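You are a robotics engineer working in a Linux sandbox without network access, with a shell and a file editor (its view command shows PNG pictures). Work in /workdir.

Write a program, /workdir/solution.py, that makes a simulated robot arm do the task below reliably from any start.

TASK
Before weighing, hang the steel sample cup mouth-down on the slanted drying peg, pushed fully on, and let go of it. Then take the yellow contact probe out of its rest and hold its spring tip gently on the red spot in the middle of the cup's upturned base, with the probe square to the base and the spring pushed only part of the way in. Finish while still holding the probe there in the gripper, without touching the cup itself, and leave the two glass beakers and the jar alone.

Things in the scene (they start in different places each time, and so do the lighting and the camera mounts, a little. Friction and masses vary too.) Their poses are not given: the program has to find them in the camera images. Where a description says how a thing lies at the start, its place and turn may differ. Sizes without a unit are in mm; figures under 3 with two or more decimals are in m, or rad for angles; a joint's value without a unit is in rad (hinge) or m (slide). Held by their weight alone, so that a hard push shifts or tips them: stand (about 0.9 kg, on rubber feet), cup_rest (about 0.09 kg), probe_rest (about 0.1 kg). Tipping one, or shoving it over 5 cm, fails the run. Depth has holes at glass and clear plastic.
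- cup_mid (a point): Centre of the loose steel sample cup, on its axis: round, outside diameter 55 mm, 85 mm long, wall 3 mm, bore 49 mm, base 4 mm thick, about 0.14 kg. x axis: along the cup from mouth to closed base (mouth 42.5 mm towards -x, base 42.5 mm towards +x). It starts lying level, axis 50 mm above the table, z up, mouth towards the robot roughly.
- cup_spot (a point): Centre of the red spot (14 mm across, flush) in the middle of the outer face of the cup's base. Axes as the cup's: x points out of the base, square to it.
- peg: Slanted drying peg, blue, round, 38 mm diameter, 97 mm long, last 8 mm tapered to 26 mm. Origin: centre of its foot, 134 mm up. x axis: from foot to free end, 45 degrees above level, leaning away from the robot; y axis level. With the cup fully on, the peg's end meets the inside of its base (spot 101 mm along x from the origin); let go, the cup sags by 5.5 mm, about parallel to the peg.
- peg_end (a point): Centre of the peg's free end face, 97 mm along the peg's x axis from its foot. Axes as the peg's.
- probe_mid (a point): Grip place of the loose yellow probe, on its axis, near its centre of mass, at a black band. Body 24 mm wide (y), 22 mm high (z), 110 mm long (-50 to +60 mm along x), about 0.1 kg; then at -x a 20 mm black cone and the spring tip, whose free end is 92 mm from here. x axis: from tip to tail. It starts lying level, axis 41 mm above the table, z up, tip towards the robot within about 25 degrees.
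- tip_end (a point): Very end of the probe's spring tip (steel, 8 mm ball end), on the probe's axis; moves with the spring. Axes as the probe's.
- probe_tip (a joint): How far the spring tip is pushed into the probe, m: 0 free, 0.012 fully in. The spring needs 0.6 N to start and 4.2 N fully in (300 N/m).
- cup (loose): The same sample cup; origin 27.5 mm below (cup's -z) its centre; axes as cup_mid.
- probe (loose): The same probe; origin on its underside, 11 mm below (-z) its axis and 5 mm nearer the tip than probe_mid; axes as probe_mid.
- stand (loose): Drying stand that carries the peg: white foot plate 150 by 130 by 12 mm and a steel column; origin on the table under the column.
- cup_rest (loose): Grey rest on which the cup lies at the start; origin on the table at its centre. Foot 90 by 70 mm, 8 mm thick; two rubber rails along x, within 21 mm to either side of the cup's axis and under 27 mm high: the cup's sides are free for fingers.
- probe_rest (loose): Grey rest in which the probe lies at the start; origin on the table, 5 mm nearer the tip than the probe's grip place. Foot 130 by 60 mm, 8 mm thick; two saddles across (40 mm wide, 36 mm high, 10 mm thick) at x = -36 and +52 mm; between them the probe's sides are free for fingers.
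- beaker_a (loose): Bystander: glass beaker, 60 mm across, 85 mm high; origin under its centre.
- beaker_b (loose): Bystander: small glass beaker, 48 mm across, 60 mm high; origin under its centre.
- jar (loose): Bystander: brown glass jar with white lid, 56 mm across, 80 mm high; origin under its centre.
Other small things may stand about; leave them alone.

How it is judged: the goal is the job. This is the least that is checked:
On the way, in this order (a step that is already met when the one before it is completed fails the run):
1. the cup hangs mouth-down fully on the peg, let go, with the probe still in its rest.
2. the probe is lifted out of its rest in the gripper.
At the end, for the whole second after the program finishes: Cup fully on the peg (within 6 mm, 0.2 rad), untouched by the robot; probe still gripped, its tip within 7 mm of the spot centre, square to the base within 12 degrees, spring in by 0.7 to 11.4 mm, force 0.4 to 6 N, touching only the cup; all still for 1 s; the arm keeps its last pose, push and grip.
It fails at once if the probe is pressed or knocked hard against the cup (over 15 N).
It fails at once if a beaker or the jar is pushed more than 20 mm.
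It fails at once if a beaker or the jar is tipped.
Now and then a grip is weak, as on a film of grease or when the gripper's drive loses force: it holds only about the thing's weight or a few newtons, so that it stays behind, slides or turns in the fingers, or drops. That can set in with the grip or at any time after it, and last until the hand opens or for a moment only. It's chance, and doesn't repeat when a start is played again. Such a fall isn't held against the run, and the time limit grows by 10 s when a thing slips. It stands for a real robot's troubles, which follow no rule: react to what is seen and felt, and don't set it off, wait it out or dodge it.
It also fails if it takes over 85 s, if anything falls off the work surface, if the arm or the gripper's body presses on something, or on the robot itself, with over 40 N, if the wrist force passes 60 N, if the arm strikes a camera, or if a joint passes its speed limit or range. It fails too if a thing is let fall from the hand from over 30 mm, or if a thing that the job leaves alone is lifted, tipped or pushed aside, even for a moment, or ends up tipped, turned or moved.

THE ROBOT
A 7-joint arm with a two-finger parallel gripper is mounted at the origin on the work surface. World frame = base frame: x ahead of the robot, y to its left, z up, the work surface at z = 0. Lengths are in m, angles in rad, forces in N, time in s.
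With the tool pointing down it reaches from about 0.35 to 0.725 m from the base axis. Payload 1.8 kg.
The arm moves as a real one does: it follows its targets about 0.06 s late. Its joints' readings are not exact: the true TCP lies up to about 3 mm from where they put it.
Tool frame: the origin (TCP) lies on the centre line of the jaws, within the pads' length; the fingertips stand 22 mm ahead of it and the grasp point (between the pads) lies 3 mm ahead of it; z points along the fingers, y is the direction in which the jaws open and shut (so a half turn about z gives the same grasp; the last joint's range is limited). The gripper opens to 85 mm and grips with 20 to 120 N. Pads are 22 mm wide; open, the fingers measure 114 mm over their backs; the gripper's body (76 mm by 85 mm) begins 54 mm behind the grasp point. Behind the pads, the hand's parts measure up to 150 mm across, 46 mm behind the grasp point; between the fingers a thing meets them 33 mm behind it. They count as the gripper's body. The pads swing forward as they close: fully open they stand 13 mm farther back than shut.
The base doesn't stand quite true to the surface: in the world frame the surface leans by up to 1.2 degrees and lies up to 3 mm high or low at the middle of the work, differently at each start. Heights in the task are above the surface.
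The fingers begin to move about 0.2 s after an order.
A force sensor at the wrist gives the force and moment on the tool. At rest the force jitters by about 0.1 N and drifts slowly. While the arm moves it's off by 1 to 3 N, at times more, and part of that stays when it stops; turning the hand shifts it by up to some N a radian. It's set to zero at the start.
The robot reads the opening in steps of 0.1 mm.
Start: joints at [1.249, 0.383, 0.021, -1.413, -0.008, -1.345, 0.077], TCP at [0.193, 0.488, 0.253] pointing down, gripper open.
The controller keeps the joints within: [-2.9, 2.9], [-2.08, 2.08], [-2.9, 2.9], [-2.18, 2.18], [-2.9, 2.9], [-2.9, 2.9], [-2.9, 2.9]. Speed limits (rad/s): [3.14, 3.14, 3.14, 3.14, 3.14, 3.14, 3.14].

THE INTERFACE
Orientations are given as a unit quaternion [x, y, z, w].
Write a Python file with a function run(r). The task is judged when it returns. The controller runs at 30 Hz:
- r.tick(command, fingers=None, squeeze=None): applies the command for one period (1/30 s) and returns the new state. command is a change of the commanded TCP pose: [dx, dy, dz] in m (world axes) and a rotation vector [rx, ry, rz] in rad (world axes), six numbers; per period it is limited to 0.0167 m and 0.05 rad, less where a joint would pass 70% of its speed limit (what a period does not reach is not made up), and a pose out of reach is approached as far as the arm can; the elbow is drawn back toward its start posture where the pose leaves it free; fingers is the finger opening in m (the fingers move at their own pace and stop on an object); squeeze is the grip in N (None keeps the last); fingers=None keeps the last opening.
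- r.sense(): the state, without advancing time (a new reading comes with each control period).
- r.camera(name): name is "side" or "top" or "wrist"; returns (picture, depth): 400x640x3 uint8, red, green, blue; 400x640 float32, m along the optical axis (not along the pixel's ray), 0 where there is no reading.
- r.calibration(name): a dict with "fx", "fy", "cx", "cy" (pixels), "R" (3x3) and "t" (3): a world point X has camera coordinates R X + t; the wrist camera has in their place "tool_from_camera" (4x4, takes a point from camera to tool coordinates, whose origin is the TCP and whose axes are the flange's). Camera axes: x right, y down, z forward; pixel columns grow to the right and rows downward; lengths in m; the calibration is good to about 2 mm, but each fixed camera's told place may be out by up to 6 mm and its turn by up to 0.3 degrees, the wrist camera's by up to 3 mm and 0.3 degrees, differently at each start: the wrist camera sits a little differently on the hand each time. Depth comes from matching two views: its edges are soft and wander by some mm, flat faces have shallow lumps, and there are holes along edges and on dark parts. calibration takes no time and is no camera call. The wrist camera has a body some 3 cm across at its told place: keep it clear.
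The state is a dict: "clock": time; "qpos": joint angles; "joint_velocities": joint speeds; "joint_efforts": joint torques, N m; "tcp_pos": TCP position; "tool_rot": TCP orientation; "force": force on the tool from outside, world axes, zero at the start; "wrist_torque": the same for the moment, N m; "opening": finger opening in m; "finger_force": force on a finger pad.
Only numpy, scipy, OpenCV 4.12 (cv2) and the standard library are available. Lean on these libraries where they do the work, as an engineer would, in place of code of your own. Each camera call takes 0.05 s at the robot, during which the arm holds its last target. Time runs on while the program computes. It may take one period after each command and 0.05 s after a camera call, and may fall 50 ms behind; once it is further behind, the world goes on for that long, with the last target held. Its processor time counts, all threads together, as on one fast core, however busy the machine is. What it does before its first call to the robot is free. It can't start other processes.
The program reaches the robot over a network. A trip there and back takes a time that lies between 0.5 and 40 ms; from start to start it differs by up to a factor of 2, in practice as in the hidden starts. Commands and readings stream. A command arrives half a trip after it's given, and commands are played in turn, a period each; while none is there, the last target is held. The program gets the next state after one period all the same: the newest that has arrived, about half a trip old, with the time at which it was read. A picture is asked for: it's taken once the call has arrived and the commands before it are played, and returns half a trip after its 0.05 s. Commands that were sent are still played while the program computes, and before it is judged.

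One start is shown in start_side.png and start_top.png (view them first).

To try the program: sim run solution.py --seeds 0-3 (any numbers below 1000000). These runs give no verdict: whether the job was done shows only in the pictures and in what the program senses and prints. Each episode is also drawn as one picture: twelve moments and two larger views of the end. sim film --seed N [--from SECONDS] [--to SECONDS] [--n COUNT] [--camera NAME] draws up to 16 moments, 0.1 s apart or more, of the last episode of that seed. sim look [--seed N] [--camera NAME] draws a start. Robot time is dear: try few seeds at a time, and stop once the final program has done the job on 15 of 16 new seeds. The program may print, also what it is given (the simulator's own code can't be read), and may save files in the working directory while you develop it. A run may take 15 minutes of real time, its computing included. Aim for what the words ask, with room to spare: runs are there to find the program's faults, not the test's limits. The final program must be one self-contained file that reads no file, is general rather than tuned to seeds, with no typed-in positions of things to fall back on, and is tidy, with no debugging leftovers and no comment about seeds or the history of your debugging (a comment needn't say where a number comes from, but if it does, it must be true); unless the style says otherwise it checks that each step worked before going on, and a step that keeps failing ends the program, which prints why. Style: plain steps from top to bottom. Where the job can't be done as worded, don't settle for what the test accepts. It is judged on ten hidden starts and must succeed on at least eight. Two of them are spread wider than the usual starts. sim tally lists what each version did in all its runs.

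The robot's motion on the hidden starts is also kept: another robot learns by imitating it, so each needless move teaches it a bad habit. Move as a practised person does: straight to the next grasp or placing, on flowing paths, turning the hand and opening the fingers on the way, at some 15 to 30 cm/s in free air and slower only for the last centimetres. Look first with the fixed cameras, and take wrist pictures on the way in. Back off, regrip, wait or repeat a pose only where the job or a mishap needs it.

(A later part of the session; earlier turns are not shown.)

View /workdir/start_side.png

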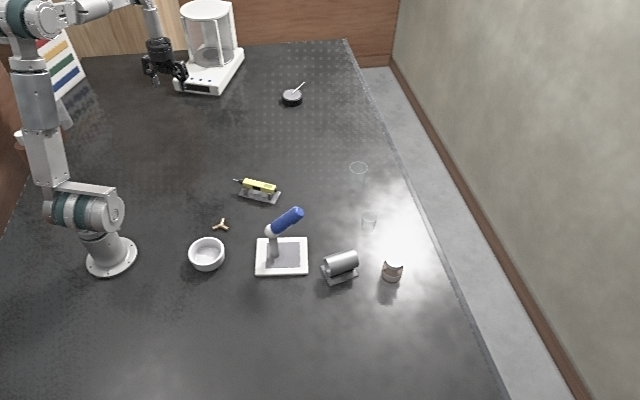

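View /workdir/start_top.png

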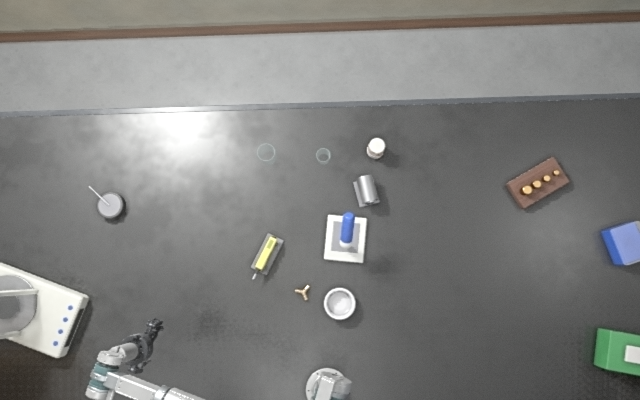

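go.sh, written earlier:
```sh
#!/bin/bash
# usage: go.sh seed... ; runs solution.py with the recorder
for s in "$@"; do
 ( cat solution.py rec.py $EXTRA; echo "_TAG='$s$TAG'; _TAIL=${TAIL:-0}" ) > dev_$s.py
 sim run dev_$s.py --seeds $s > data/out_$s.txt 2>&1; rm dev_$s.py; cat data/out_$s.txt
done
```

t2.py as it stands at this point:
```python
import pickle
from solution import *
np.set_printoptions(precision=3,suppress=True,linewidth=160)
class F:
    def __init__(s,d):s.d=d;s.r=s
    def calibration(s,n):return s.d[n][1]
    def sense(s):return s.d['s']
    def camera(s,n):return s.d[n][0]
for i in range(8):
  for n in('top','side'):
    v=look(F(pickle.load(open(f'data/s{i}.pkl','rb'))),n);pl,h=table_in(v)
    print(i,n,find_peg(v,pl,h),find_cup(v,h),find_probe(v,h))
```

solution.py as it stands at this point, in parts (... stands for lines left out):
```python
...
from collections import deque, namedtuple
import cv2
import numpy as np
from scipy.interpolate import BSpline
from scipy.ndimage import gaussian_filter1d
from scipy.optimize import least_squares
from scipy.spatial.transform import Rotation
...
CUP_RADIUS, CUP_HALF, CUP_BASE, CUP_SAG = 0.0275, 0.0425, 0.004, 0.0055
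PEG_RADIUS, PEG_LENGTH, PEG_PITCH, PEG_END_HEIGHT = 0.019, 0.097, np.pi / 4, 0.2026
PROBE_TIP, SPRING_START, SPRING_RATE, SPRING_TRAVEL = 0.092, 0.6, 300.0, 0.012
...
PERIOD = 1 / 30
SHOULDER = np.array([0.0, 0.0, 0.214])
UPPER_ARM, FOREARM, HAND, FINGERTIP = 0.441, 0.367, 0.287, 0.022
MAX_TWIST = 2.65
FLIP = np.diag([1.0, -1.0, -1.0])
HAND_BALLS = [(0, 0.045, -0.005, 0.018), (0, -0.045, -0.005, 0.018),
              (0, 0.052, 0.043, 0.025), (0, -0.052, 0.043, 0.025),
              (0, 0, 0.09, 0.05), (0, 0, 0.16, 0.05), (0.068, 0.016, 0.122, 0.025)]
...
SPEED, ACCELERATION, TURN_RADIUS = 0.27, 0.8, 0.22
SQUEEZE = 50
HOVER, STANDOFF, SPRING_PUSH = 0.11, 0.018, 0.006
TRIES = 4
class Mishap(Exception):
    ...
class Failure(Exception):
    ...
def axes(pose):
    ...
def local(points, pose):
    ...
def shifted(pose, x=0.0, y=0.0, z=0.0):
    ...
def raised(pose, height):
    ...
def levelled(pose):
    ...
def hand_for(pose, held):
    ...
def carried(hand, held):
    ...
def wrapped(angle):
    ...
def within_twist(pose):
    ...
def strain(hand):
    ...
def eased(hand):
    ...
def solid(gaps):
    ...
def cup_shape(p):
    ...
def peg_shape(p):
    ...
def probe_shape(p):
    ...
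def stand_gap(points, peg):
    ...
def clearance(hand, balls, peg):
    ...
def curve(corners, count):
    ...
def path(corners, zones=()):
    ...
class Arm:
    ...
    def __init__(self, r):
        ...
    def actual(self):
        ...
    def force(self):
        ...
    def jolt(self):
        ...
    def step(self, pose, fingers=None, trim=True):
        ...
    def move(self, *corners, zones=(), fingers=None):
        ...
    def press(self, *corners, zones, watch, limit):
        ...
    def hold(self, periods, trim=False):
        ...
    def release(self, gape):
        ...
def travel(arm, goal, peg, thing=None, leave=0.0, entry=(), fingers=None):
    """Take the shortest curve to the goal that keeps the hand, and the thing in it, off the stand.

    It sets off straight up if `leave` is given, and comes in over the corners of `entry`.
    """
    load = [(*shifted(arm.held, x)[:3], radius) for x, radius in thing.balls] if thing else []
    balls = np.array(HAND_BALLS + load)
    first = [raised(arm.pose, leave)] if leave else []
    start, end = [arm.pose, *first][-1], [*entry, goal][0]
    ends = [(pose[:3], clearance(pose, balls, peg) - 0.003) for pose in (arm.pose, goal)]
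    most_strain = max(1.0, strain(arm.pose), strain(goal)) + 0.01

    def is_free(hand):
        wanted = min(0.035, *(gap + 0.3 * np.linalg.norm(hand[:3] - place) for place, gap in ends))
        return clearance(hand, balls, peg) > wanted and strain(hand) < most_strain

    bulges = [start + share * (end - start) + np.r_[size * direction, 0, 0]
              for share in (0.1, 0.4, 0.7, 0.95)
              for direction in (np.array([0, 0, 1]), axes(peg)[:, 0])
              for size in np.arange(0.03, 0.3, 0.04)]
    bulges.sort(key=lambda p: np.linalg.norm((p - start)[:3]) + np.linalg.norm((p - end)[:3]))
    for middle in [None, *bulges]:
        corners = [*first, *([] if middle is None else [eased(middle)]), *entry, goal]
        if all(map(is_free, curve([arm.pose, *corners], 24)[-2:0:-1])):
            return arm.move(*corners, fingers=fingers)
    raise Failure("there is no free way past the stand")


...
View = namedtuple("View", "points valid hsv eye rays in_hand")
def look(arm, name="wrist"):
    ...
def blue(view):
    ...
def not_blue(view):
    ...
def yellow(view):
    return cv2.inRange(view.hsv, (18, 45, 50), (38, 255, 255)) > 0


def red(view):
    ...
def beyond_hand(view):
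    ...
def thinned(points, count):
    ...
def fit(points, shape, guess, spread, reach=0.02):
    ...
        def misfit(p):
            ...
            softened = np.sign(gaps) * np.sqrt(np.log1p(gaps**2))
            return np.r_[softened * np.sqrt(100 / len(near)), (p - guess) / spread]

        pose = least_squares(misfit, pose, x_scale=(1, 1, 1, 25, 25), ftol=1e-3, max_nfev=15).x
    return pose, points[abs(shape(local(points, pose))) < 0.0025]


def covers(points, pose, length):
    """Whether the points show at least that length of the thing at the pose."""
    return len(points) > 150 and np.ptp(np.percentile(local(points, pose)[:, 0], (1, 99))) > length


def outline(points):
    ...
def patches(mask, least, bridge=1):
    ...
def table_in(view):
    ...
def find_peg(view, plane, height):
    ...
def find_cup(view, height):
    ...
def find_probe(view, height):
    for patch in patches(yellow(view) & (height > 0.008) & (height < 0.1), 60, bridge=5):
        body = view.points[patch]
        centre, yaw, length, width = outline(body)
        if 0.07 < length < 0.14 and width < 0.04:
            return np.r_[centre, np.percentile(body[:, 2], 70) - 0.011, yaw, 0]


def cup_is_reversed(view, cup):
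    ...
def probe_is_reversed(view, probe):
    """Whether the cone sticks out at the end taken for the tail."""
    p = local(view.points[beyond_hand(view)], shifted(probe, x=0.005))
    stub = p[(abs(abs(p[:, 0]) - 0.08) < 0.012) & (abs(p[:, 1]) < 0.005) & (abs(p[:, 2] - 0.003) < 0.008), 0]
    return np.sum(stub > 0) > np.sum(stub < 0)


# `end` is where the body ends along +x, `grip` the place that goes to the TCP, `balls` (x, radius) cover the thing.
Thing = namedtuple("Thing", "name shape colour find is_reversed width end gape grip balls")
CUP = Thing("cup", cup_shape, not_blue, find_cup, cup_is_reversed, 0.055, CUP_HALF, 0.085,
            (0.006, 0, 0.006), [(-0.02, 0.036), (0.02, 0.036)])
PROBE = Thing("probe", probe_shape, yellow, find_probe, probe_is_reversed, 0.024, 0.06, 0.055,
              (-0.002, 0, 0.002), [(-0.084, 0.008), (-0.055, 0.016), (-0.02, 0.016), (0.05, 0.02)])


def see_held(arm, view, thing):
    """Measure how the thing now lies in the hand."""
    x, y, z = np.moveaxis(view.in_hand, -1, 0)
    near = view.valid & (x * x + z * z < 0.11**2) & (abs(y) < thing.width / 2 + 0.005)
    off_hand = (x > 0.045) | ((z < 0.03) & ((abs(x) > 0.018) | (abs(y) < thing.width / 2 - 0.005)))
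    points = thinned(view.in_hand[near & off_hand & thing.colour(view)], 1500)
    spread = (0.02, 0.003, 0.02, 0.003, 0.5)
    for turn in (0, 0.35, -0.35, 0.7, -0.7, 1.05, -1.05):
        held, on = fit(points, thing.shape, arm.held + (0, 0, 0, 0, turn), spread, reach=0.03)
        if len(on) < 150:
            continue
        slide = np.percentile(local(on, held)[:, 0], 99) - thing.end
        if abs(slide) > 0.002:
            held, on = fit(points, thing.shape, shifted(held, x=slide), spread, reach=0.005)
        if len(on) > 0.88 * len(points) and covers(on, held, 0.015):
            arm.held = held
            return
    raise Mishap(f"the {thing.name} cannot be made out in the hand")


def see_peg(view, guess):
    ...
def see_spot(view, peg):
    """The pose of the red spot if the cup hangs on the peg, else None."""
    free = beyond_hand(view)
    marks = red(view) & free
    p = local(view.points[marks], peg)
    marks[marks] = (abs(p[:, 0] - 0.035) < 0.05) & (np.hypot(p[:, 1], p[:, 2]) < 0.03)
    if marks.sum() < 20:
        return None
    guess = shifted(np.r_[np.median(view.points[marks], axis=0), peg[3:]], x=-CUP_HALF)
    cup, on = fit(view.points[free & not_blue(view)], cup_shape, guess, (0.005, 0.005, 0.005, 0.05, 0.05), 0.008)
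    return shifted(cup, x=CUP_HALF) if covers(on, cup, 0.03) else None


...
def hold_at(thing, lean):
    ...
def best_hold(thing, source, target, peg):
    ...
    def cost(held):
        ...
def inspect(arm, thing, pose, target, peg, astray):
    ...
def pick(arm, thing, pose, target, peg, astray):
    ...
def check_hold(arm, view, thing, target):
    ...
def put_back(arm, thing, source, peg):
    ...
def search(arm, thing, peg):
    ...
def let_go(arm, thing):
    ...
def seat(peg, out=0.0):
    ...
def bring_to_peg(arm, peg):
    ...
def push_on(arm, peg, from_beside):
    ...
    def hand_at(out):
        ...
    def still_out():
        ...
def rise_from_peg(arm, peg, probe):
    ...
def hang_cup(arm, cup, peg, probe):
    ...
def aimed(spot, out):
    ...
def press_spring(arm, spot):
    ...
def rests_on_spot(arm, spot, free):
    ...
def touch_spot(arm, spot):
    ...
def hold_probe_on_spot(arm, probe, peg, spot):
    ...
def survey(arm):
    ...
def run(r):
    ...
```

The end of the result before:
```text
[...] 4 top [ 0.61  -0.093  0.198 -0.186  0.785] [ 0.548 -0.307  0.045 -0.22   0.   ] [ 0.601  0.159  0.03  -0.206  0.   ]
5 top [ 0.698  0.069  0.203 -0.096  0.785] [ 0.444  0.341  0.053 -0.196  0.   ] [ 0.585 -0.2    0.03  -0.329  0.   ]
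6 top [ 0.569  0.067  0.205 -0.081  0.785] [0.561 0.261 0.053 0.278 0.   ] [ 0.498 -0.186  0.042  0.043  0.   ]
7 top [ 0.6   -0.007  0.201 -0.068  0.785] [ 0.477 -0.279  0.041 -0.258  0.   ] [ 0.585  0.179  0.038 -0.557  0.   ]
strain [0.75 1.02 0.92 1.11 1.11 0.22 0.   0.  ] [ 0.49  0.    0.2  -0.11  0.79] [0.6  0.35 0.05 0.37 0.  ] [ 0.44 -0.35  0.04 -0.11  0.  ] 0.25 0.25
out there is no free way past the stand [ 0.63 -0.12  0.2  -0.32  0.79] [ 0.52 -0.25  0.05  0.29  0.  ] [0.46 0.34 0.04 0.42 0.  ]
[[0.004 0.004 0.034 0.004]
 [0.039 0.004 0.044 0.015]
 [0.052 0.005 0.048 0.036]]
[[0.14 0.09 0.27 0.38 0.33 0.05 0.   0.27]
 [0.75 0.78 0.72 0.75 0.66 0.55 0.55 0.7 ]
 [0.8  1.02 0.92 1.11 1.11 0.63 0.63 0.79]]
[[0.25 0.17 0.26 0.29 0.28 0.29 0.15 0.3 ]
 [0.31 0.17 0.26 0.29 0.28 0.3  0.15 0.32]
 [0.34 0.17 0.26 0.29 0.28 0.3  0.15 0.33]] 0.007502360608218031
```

```bash
cd /workdir; python3 - <<'E'
s=open('solution.py').read()
s=s.replace('''    def is_free(hand):
        wanted = min(0.035, *(gap + 0.3 * np.linalg.norm(hand[:3] - place) for place, gap in ends))
''','''    def is_free(hand, margin):
        wanted = min(margin, *(gap + 6 * margin * np.linalg.norm(hand[:3] - place) for place, gap in ends))
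''')
s=s.replace('''    for middle in [None, *bulges]:
        corners = [*first, *([] if middle is None else [eased(middle)]), *entry, goal]
        if all(map(is_free, curve([arm.pose, *corners], 24)[-2:0:-1])):
            return arm.move(*corners, fingers=fingers)
''','''    for margin in (0.035, 0.012):
        for middle in [None, *bulges]:
            corners = [*first, *([] if middle is None else [eased(middle)]), *entry, goal]
            if all(is_free(hand, margin) for hand in curve([arm.pose, *corners], 24)[1:-1]):
                return arm.move(*corners, fingers=fingers)
''')
open('solution.py','w').write(s)
E
export OMP_NUM_THREADS=1; python3 fake.py; EXTRA=trace.py ./go.sh 1 5 3
```

```text
strain [0.75 1.02 0.92 1.11 1.11 0.22 0.   0.  ] [ 0.49  0.    0.2  -0.11  0.79] [0.6  0.35 0.05 0.37 0.  ] [ 0.44 -0.35  0.04 -0.11  0.  ] 0.25 0.25
[[0.004 0.004 0.013 0.005]
 [0.075 0.004 0.019 0.017]
 [0.104 0.038 0.021 0.022]]
[[0.13 0.09 0.27 0.38 0.33 0.05 0.   0.22]
 [0.75 0.77 0.72 0.75 0.66 0.55 0.55 0.66]
 [0.8  1.02 0.92 1.11 1.11 0.63 0.63 0.79]]
[[0.25 0.17 0.26 0.29 0.28 0.29 0.15 0.3 ]
 [0.31 0.17 0.26 0.29 0.28 0.3  0.15 0.31]
 [0.34 0.17 0.26 0.29 0.28 0.3  0.15 0.32]] 0.007502360608218031
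seed 1: ran (18.17 s, 0.05 s of it while the program computed)
  peaks (forces smoothed over 0.04 s; joint_speed as a share of its limit): {'wrist_N': 3.92, 'joint_speed': 0.37}
  printed:
        survey [array([ 0.589, -0.238,  0.043,  0.279,  0.   ]), array([0.508, 0.085, 0.202, 0.17 , 0.785]), array([0.504, 0.257, 0.036, 0.236, 0.   ])]
        inspect ('3.7', 'cup', array([ 0.5955, -0.2479,  0.0491,  0.3559, -0.0156]), array([ 0.0068, -0.0099,  0.0062,  0.0766, -0.0156]), 0.35)
        held 6.7 cup [-0.0009  0.0015 -0.0002 -0.0002 -0.0024]
        see_peg (array([0.5185, 0.0804, 0.2038, 0.2339, 0.7749]), array([ 0.0103, -0.0042,  0.0018,  0.0637, -0.0105]))
        push_on (array([ 0.0003, -0.0008, -0.0005]), 3.2)
        see_spot (array([ 0.0044, -0.0021, -0.0046]), array([ 0.006, -0.005]))
        inspect ('12.1', 'probe', array([ 0.5086,  0.2475,  0.0425,  0.2405, -0.0144]), array([ 0.0049, -0.0096,  0.0069,  0.0047, -0.0144]), 0.25)
        held 15.3 probe [-0.0001  0.001   0.0001  0.0001 -0.0008]
        held 16.8 probe [ 0.0001 -0.0001  0.      0.0001  0.002 ]
    Done: the tip is 0.8 mm off the spot's centre, the spring 5.9 mm in by sight, at 2.5 N.
    end clock 16.8667
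seed 1 drawn, picture: /workdir/pics/film_11_1.png
1 run
seed 5: ran (16.97 s)
  peaks (forces smoothed over 0.04 s; joint_speed as a share of its limit): {'wrist_N': 3.81, 'joint_speed': 0.41}
  printed:
        survey [array([ 0.445,  0.34 ,  0.054, -0.21 ,  0.   ]), array([ 0.697,  0.067,  0.203, -0.147,  0.785]), array([ 0.585, -0.201,  0.031, -0.334,  0.   ])]
        inspect ('1.7', 'cup', array([ 0.4487,  0.3444,  0.0522, -0.2404, -0.002 ]), array([ 0.0033,  0.0048, -0.0018, -0.0307, -0.002 ]), 0.25)
        held 4.8 cup [ 0.0006 -0.0013  0.     -0.0002  0.0035]
        see_peg (array([ 0.7062,  0.0689,  0.2024, -0.1214,  0.7881]), array([ 0.0089,  0.0019, -0.0006,  0.0252,  0.0027]))
        push_on (array([ 0.001 , -0.0006,  0.0012]), 2.9)
        see_spot (array([ 0.0054, -0.0014, -0.0042]), array([-0.004, -0.003]))
        inspect ('10.5', 'probe', array([ 0.5874, -0.2004,  0.0355, -0.3307, -0.0039]), array([ 0.0027,  0.0003,  0.0047,  0.0034, -0.0039]), 0.25)
        held 14.1 probe [-0.0003 -0.0018 -0.0002  0.      0.001 ]
        held 15.6 probe [ 0.0001 -0.0001  0.      0.      0.0042]
    Done: the tip is 0.6 mm off the spot's centre, the spring 5.8 mm in by sight, at 1.7 N.
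    end clock 15.6583
seed 5 drawn, picture: /workdir/pics/film_12_5.png
1 run
seed 3: ran (18.77 s)
  peaks (forces smoothed over 0.04 s; joint_speed as a share of its limit): {'wrist_N': 4.17, 'joint_speed': 0.43}
  printed:
        survey [array([ 0.476, -0.244,  0.046, -0.443,  0.   ]), array([0.672, 0.006, 0.205, 0.108, 0.785]), array([ 0.543,  0.285,  0.038, -0.159,  0.   ])]
        inspect ('3.4', 'cup', array([ 0.4749, -0.2422,  0.0445, -0.4383,  0.0167]), array([-0.0015,  0.0016, -0.001 ,  0.0047,  0.0167]), 0.25)
        held 6.4 cup [-0.     -0.0006  0.0001  0.0002 -0.0012]
        see_peg (array([0.6795, 0.0089, 0.2043, 0.0466, 0.8047]), array([ 0.008 ,  0.0029, -0.0003, -0.0615,  0.0193]))
        push_on (array([-0.0008, -0.0011,  0.0007]), 3.3)
        see_spot (array([ 0.0039,  0.0004, -0.0033]), array([-0.001,  0.004]))
        inspect ('12.2', 'probe', array([ 0.5418,  0.2926,  0.0414, -0.1788,  0.0183]), array([-0.0013,  0.0074,  0.0032, -0.0201,  0.0183]), 0.25)
        held 15.9 probe [ 0.0002 -0.0009 -0.0001  0.0001  0.0016]
        held 17.4 probe [ 0.     -0.0001  0.      0.0001 -0.0008]
    Done: the tip is 1.1 mm off the spot's centre, the spring 5.6 mm in by sight, at 2.3 N.
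    end clock 17.4667
seed 3 drawn, picture: /workdir/pics/film_13_3.png
1 run
```

```bash
cd /workdir; python3 show.py 1
```

View /workdir/pics/a.png

View /workdir/pics/b.png

View /workdir/pics/film_12_5.png

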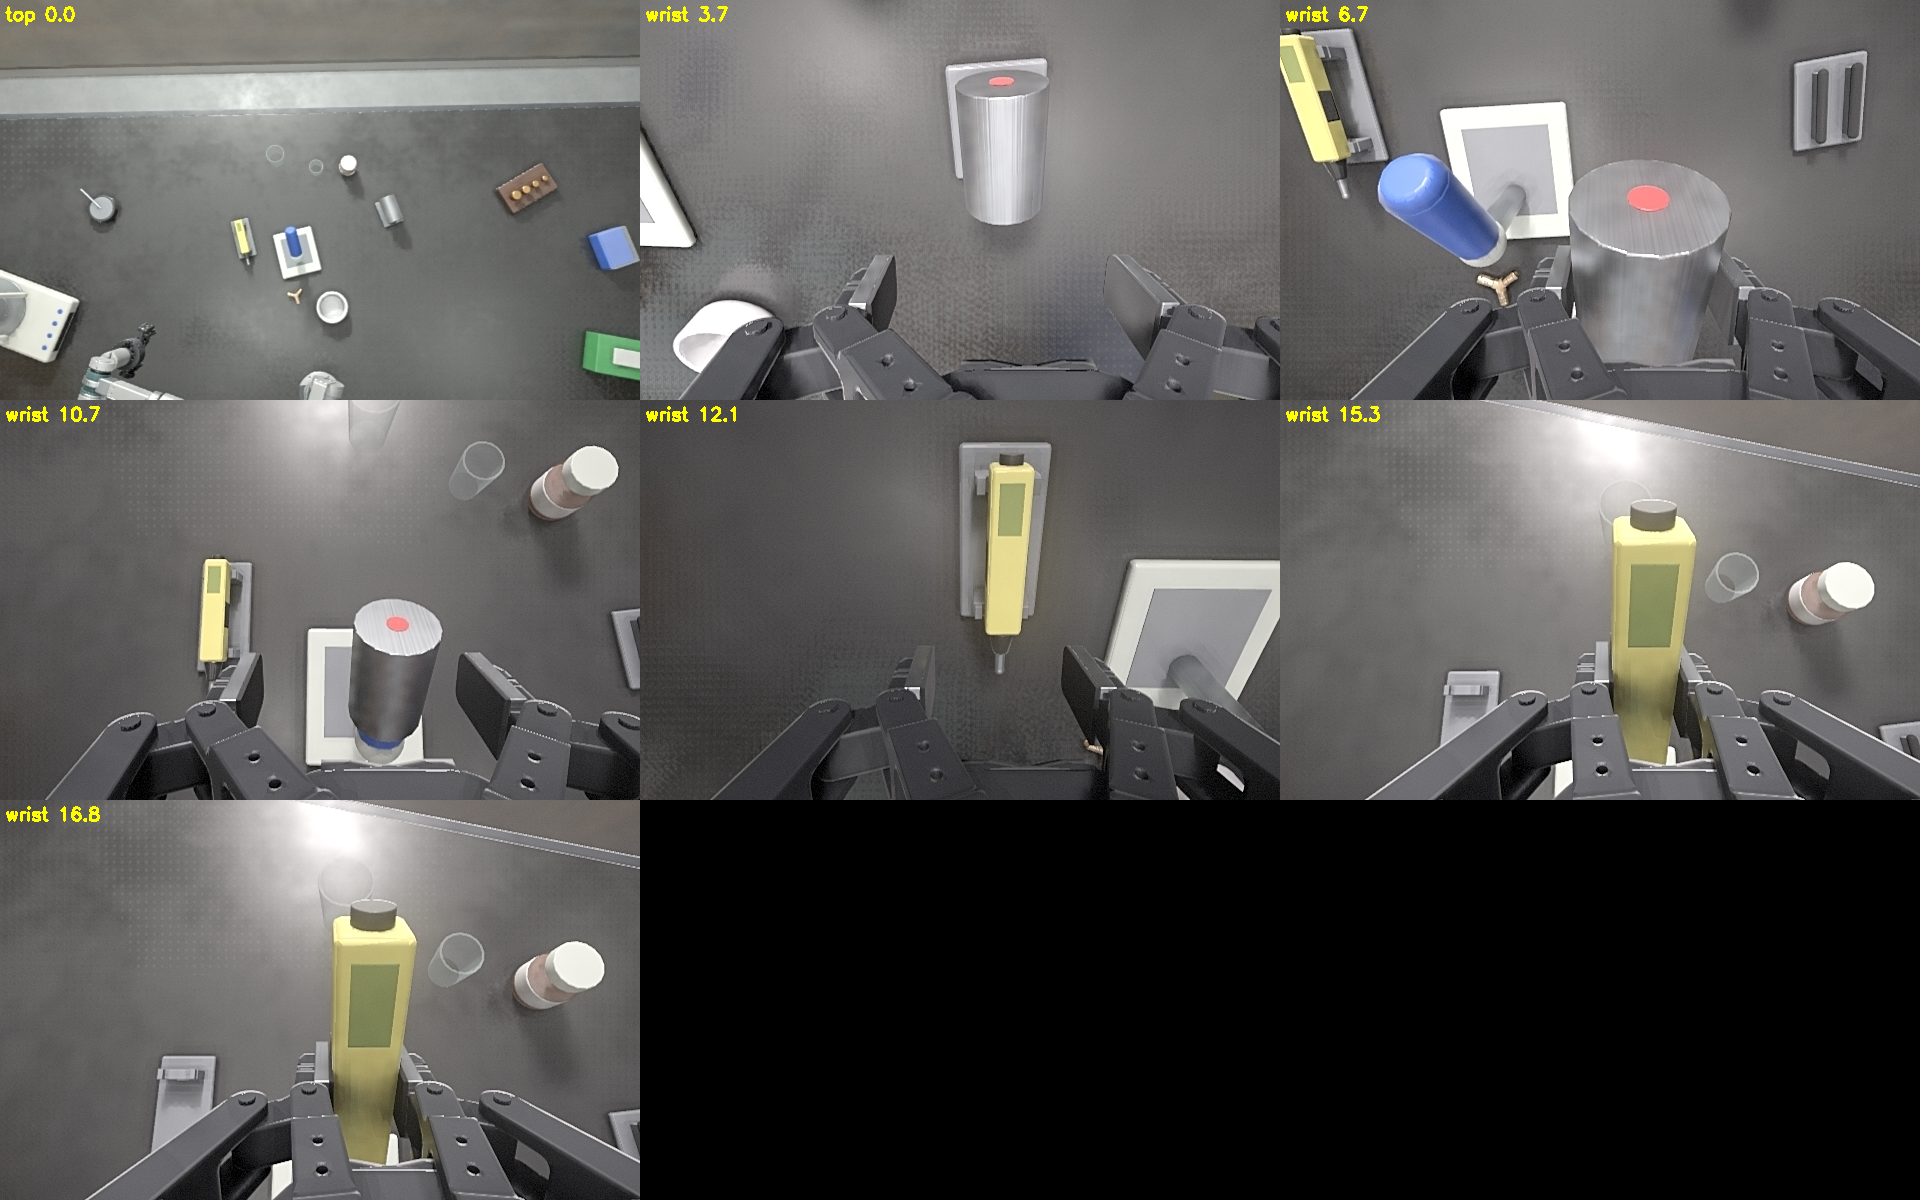

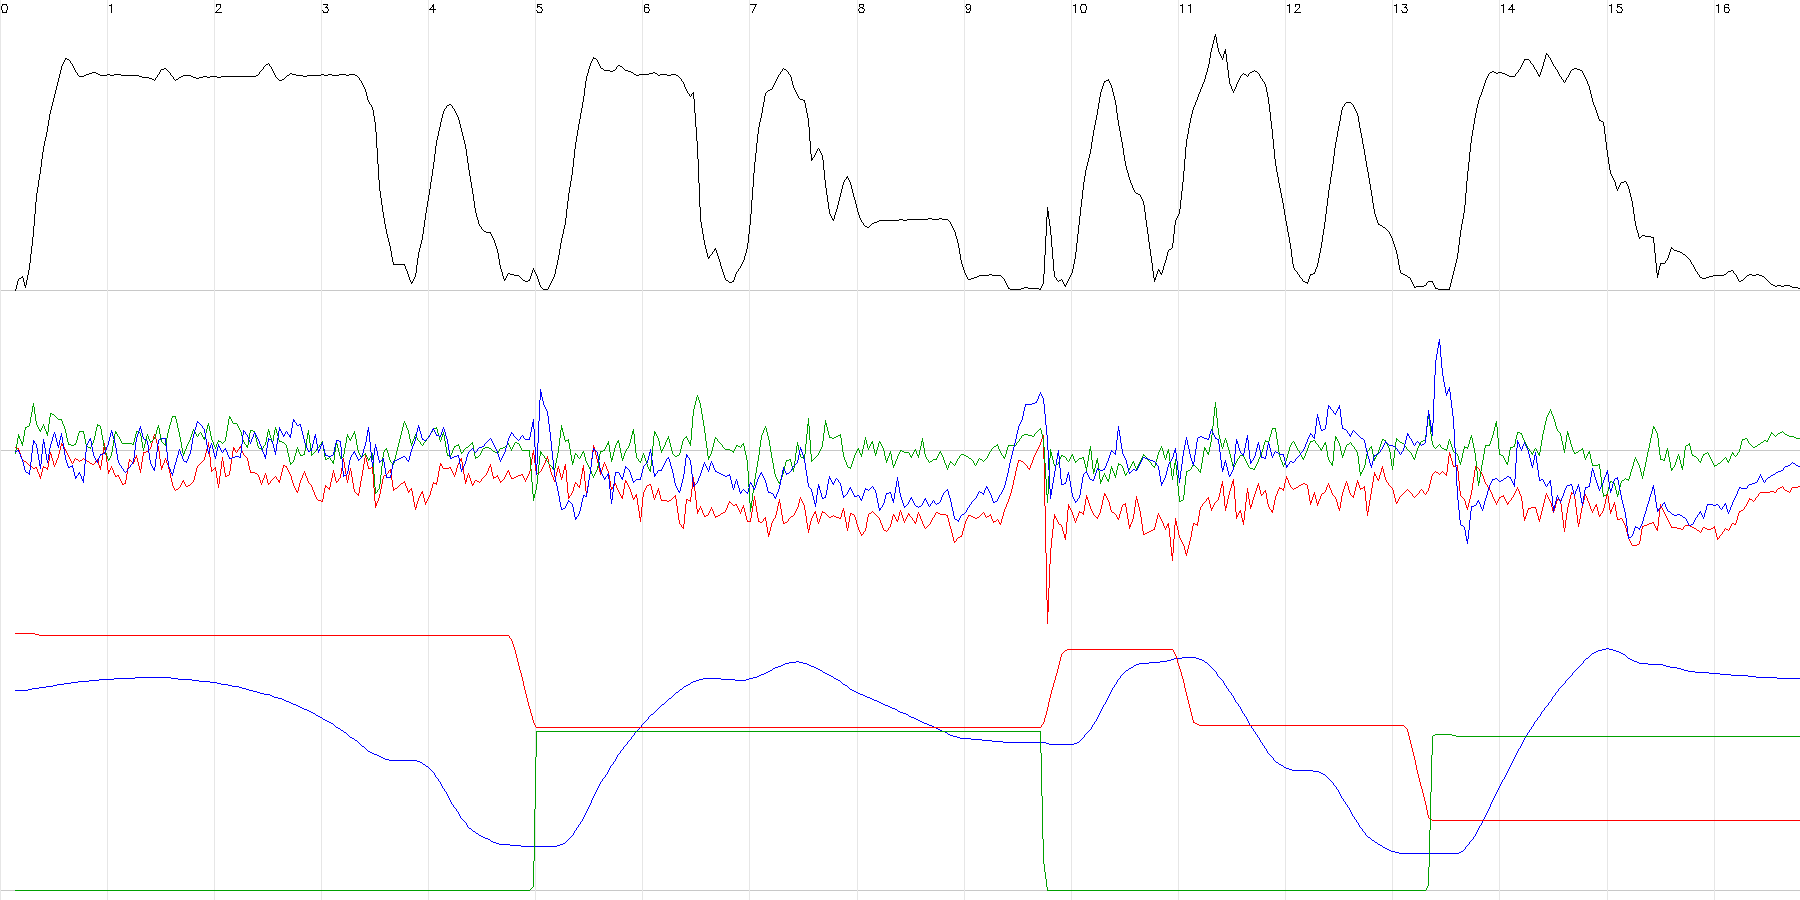

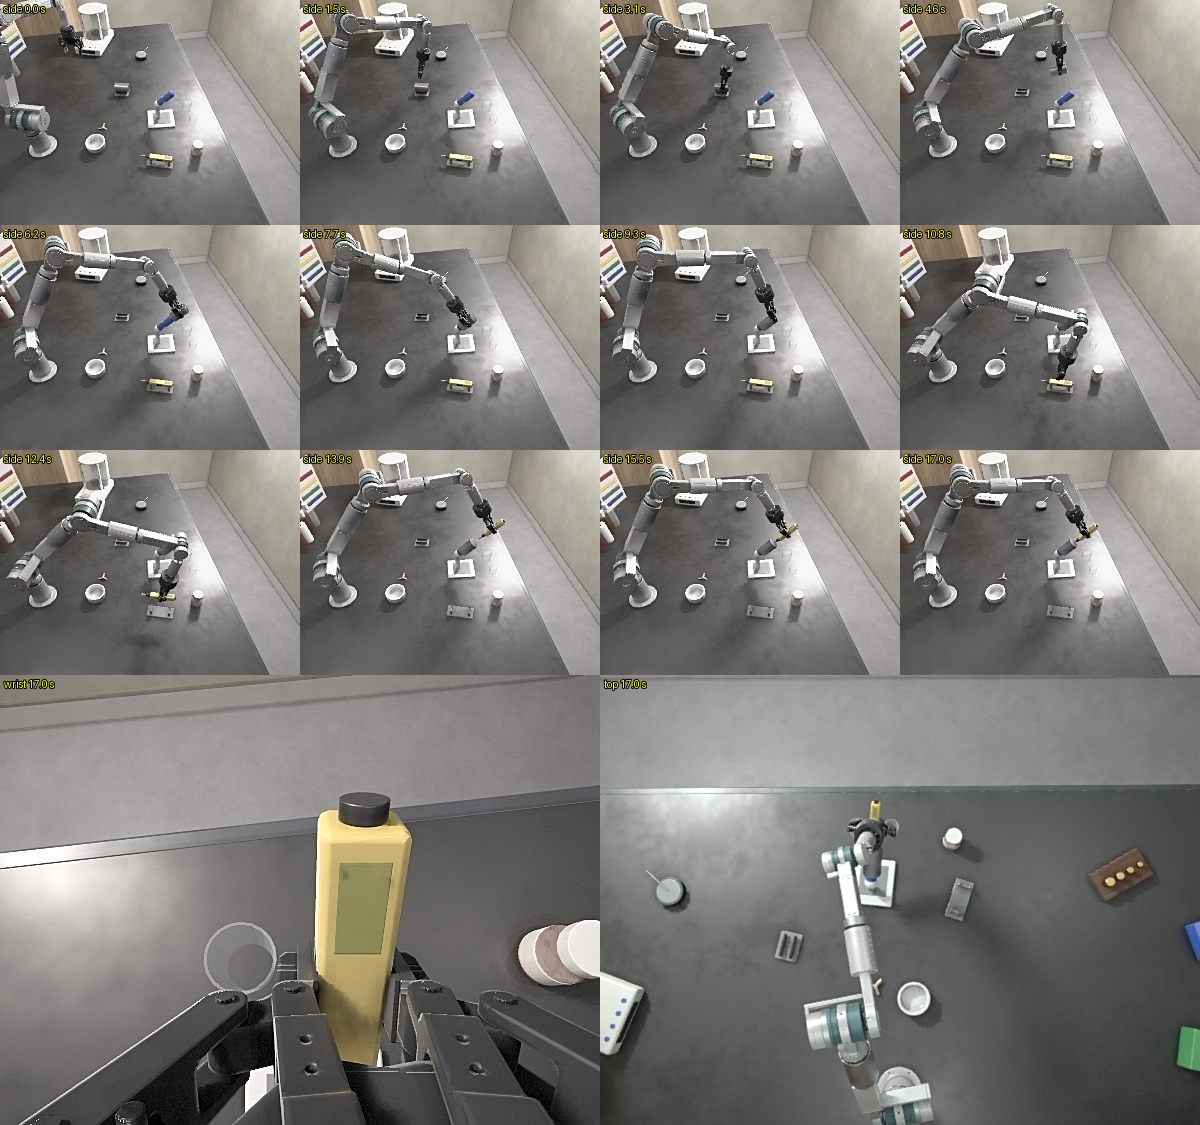

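```bash
cd /workdir; cat > t3.py <<'E'
import pickle
from solution import *
exec(open('t2.py').read().split('for i in')[0])
rows=[]
for i in range(8):
    d=pickle.load(open(f'data/s{i}.pkl','rb'));v=look(F(d),'top');p=find_probe(v,table_in(v)[1]);row=[]
    for n in('top','side'):
        c=d[n][1];x=c['R']@p[:3]+c['t'];u,w=int(x[0]/x[2]*c['fx']+c['cx']),int(x[1]/x[2]*c['fy']+c['cy'])
        v=look(F(d),n);sl=np.s_[w-30:w+30,u-35:u+35]
        row+=[d[n][0][0][sl][...,::-1],cv2.cvtColor((yellow(v)*(127+128*v.valid)).astype(np.uint8)[sl],cv2.COLOR_GRAY2BGR)]
    rows.append(np.vstack(row))
cv2.imwrite('pics/a.png',cv2.resize(np.hstack(rows),None,fx=3.4,fy=3.4,interpolation=0))
E
python3 t3.py
```

View /workdir/pics/a.png

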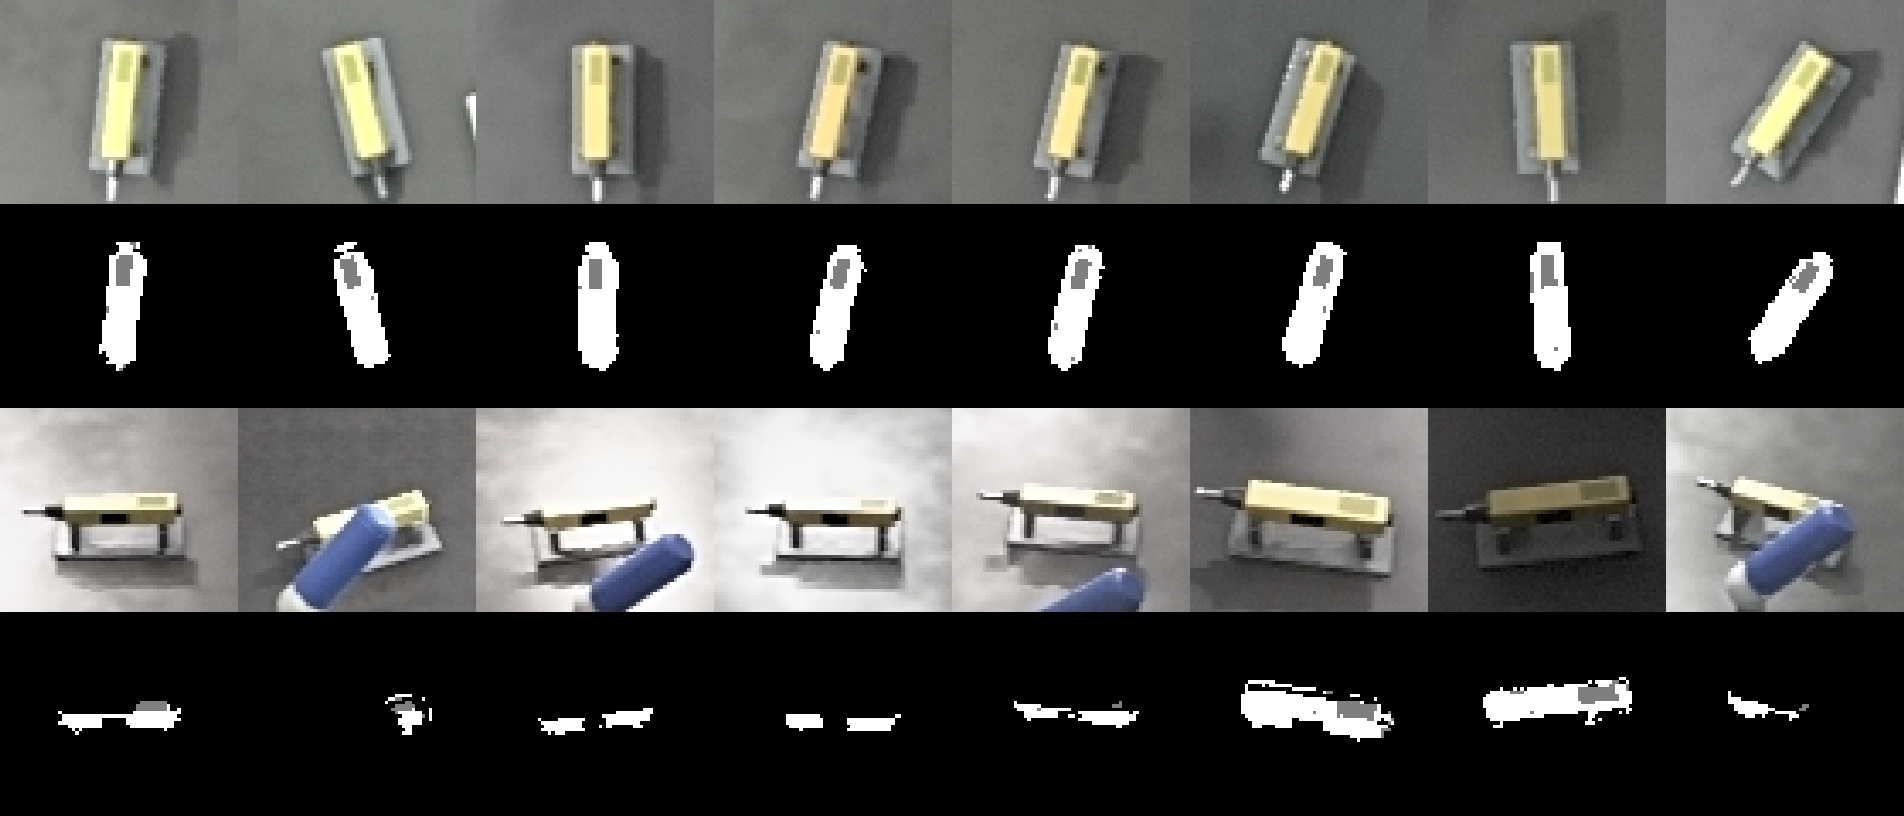

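```bash
cd /workdir; python3 - <<'E'
s=open('solution.py').read()
def rep(a,b):
    global s
    assert s.count(a)==1,a
    s=s.replace(a,b)
rep('''    return cv2.inRange(view.hsv, (18, 45, 50), (38, 255, 255)) > 0
''','''    return cv2.inRange(view.hsv, (17, 45, 35), (38, 255, 255)) > 0


def yellow_or_glare(view):
    return yellow(view) | (view.hsv[..., 2] > 200)
''')
rep('''    for patch in patches(yellow(view) & (height > 0.008) & (height < 0.1), 60, bridge=5):
        body = view.points[patch]
        centre, yaw, length, width = outline(body)
        if 0.07 < length < 0.14 and width < 0.04:
            return np.r_[centre, np.percentile(body[:, 2], 70) - 0.011, yaw, 0]
''','''    for mask in (yellow(view) & (height > 0.008), yellow_or_glare(view) & (height > 0.025)):
        for patch in patches(mask & (height < 0.1), 60, bridge=7):
            body = view.points[patch & (height > np.percentile(height[patch], 70) - 0.02)]
            centre, yaw, length, width = outline(body)
            if 0.08 < length < 0.15 and width < 0.036:
                return np.r_[centre, np.percentile(body[:, 2], 70) - 0.011, yaw, 0]
''')
rep('probe_shape, yellow, find_probe','probe_shape, yellow_or_glare, find_probe')
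rep('''def covers(points''','''def fit_to_end(points, thing, guess, spread, reach):
    """Like fit, but not misled by a guess that is off along the axis: the +x end, which faces the camera, is matched."""
    pose, on = fit(points, thing.shape, guess, spread, reach)
    slide = np.percentile(local(on, pose)[:, 0], 99) - thing.end if len(on) else 0.0
    if abs(slide) > 0.002:
        return fit(points, thing.shape, shifted(pose, x=slide), spread, 0.005)
    return pose, on


def covers(points''')
rep('''        held, on = fit(points, thing.shape, arm.held + (0, 0, 0, 0, turn), spread, reach=0.03)
        if len(on) < 150:
            continue
        slide = np.percentile(local(on, held)[:, 0], 99) - thing.end
        if abs(slide) > 0.002:
            held, on = fit(points, thing.shape, shifted(held, x=slide), spread, reach=0.005)
''','''        held, on = fit_to_end(points, thing, arm.held + (0, 0, 0, 0, turn), spread, 0.03)
''')
a=s.index('    free = beyond_hand(view)\n');b=s.index('    return shifted(cup, x=CUP_HALF) if')
s=s[:a]+'''    free = beyond_hand(view)
    p = local(view.points[free & red(view)], peg)
    marks = p[(abs(p[:, 0] - 0.035) < 0.05) & (np.hypot(p[:, 1], p[:, 2]) < 0.03)]
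    spot = np.median(marks, axis=0) if len(marks) > 20 else (CUP_BASE, 0, -CUP_SAG)  # glare can hide the red
    guess = shifted(shifted(peg, *spot), x=-CUP_HALF)
    cup, on = fit_to_end(view.points[free & not_blue(view)], CUP, guess, (0.005, 0.005, 0.005, 0.05, 0.05), 0.006)
'''+s[b:]
rep("return shifted(cup, x=CUP_HALF) if covers(on, cup, 0.03) else None","""hangs = covers(on, cup, 0.03) and np.hypot(*local(cup[:3], peg)[1:]) < 0.015 and len(on) > 500
    return shifted(cup, x=CUP_HALF) if hangs else None""")
open('solution.py','w').write(s)
E
python3 t2.py
cat > inj.py <<'E'


_t0=_Rec.tick
def _tick(s,c,fingers=None,squeeze=None):
    if not hasattr(s,'f'): s.f=.085; s.n=0; s.k=None; s.w=0; s.until=0
    if fingers is not None: s.f=fingers
    st=s.r.sense()
    if s.f==0 and st['finger_force']>5 and s.k is None and st['opening']>.02: s.k=0; s.n+=1; s.w=st['opening']
    if s.f>0: s.k=None
    f=s.f
    if s.k is not None:
        s.k+=1
        for n,at,dur,gap in _INJ:
            if n==s.n and at<=s.k<at+dur: f=s.w+gap
    return _t0(s,c,f,squeeze)
_Rec.tick=_tick
E
inj(){ (cat trace.py inj.py; echo "_INJ=$2") > x.py; TAG=i EXTRA=x.py ./go.sh $1; }
inj 2 "[(1,1,14,.002),(3,1,14,.002)]"; inj 4 "[(1,22,8,.003),(3,25,8,.003)]"
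```

```text
0 top [ 0.652 -0.089  0.202 -0.269  0.785] [ 0.528 -0.257  0.047  0.151  0.   ] [ 0.521  0.249  0.044 -0.076  0.   ]
0 side [ 0.642 -0.1    0.205 -0.175  0.785] [ 0.524 -0.27   0.048  0.143  0.   ] [ 0.519  0.235  0.043 -0.053  0.   ]
1 top [0.508 0.086 0.202 0.194 0.785] [ 0.588 -0.237  0.044  0.368  0.   ] [0.503 0.256 0.038 0.209 0.   ]
1 side [0.514 0.066 0.199 0.245 0.785] [ 0.595 -0.259  0.043  0.362  0.   ] [ 0.596 -0.257  0.059  0.319  0.   ]
2 top [ 0.598  0.053  0.205 -0.21   0.785] [ 0.591 -0.201  0.047 -0.412  0.   ] [0.546 0.286 0.043 0.007 0.   ]
2 side [ 0.596  0.047  0.202 -0.171  0.785] [ 0.587 -0.203  0.043 -0.303  0.   ] [0.548 0.279 0.037 0.045 0.   ]
3 top [0.673 0.003 0.205 0.014 0.785] [ 0.475 -0.243  0.046 -0.38   0.   ] [ 0.54   0.287  0.036 -0.153  0.   ]
3 side [0.675 0.    0.199 0.13  0.785] [ 0.473 -0.249  0.04  -0.477  0.   ] [ 0.547  0.277  0.03  -0.165  0.   ]
4 top [ 0.61  -0.093  0.198 -0.186  0.785] [ 0.548 -0.307  0.045 -0.22   0.   ] [ 0.599  0.16   0.032 -0.191  0.   ]
4 side [ 0.616 -0.099  0.2   -0.157  0.785] [ 0.55  -0.317  0.045 -0.182  0.   ] [ 0.602  0.152  0.033 -0.196  0.   ]
5 top [ 0.698  0.069  0.203 -0.096  0.785] [ 0.444  0.341  0.053 -0.196  0.   ] [ 0.581 -0.198  0.032 -0.342  0.   ]
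5 side [ 0.695  0.063  0.203 -0.055  0.785] [ 0.442  0.333  0.052 -0.18   0.   ] [ 0.579 -0.202  0.036 -0.345  0.   ]
6 top [ 0.569  0.067  0.205 -0.081  0.785] [0.561 0.261 0.053 0.278 0.   ] [ 0.499 -0.185  0.043  0.093  0.   ]
6 side [0.577 0.067 0.205 0.015 0.785] [0.562 0.255 0.048 0.454 0.   ] [ 0.499 -0.18   0.043  0.025  0.   ]
7 top [ 0.6   -0.007  0.201 -0.068  0.785] [ 0.477 -0.279  0.041 -0.258  0.   ] [ 0.584  0.179  0.04  -0.571  0.   ]
7 side [ 0.596 -0.012  0.202 -0.06   0.785] [ 0.472 -0.284  0.041 -0.224  0.   ] [ 0.476 -0.271  0.058 -0.269  0.   ]
seed 2: ran (25.22 s, 0.05 s of it while the program computed)
  peaks (forces smoothed over 0.04 s; joint_speed as a share of its limit): {'wrist_N': 5.82, 'joint_speed': 0.36}
  printed:
        survey [array([ 0.59 , -0.2  ,  0.046, -0.341,  0.   ]), array([ 0.597,  0.051,  0.205, -0.219,  0.785]), array([0.547, 0.285, 0.043, 0.073, 0.   ])]
        inspect ('3.5', 'cup', array([ 0.582 , -0.1996,  0.0451, -0.3238,  0.0033]), array([-0.0079,  0.0003, -0.0014,  0.0172,  0.0033]), 0.25)
    Cup: it slipped out of the fingers
        search ('6.3', array([ 0.579, -0.197,  0.045, -0.312,  0.   ]))
        inspect ('7.0', 'cup', array([ 0.5743, -0.1981,  0.0454, -0.3077,  0.0105]), array([-0.0048, -0.001 ,  0.0003,  0.0043,  0.0105]), 0.25)
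        held 9.9 cup [-0.0001 -0.001  -0.0002 -0.0001 -0.0021]
        see_peg (array([ 0.5952,  0.0516,  0.2021, -0.223 ,  0.7859]), array([-0.0017,  0.0003, -0.0031, -0.0042,  0.0005]))
        push_on (array([-0.0006, -0.0008,  0.0004]), 3.3)
        see_spot (array([ 0.0034,  0.0021, -0.0048]), array([0.013, 0.002]))
        inspect ('15.4', 'probe', array([0.5363, 0.2843, 0.0444, 0.0404, 0.0062]), array([-0.011 , -0.0009,  0.0017, -0.033 ,  0.0062]), 0.25)
    Probe: it slipped out of the fingers
        search ('18.0', array([0.541, 0.281, 0.044, 0.048, 0.   ]))
        inspect ('18.7', 'probe', array([0.5354, 0.2797, 0.0442, 0.0487, 0.0089]), array([-0.006 , -0.0012, -0.0001,  0.0008,  0.0089]), 0.25)
        held 22.4 probe [-0.0021 -0.001  -0.0002  0.0002 -0.0037]
        held 23.9 probe [ 0.0001 -0.0003  0.     -0.      0.001 ]
    Done: the tip is 0.9 mm off the spot's centre, the spring 5.7 mm in by sight, at 2.4 N.
    end clock 23.9167
seed 2 drawn, picture: /workdir/pics/film_14_2.png
1 run
seed 4: ran (23.76 s, 0.21 s of it while the program computed)
  peaks (forces smoothed over 0.04 s; joint_speed as a share of its limit): {'wrist_N': 31.91, 'joint_speed': 0.39}
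  printed:
        survey [array([ 0.547, -0.308,  0.047, -0.217,  0.   ]), array([ 0.61 , -0.09 ,  0.198, -0.166,  0.785]), array([ 0.6  ,  0.16 ,  0.032, -0.164,  0.   ])]
        inspect ('3.8', 'cup', array([ 0.5561, -0.3101,  0.0506, -0.1999, -0.0085]), array([ 0.0094, -0.0018,  0.0037,  0.0172, -0.0085]), 0.3)
    Cup: it slipped out of the fingers
        search ('7.0', array([ 0.594, -0.216,  0.029, -0.118,  0.   ]))
        inspect ('8.1', 'cup', array([ 0.5911, -0.2095,  0.0282, -0.1208, -0.0042]), array([-0.0027,  0.0063, -0.0005, -0.0029, -0.0042]), 0.3)
        held 10.8 cup [-0.0002 -0.0005 -0.0004 -0.      0.0007]
        see_peg (array([ 0.6234, -0.0923,  0.203 , -0.1908,  0.7757]), array([ 0.013 , -0.002 ,  0.0049, -0.0244, -0.0097]))
        push_on (array([ 0.0016, -0.0008, -0.0002]), 3.3)
        see_spot (array([ 0.0059, -0.0018, -0.0044]), array([0.005, 0.001]))
        inspect ('16.3', 'probe', array([ 0.6015,  0.1612,  0.041 , -0.2   , -0.0082]), array([ 0.0019,  0.0015,  0.0085, -0.0358, -0.0082]), 0.25)
    Probe: it slipped out of the fingers
        search ('19.5', array([ 0.675, -0.018,  0.013, -1.04 ,  0.   ]))
        inspect ('21.0', 'probe', array([ 0.6694, -0.0127,  0.0123, -1.0183, -0.0034]), array([-0.0057,  0.0051, -0.0006,  0.0216, -0.0034]), 0.1)
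    Stopped: there is no free way past the stand
    end clock 22.45
seed 4 drawn, picture: /workdir/pics/film_15_4.png
1 run
```

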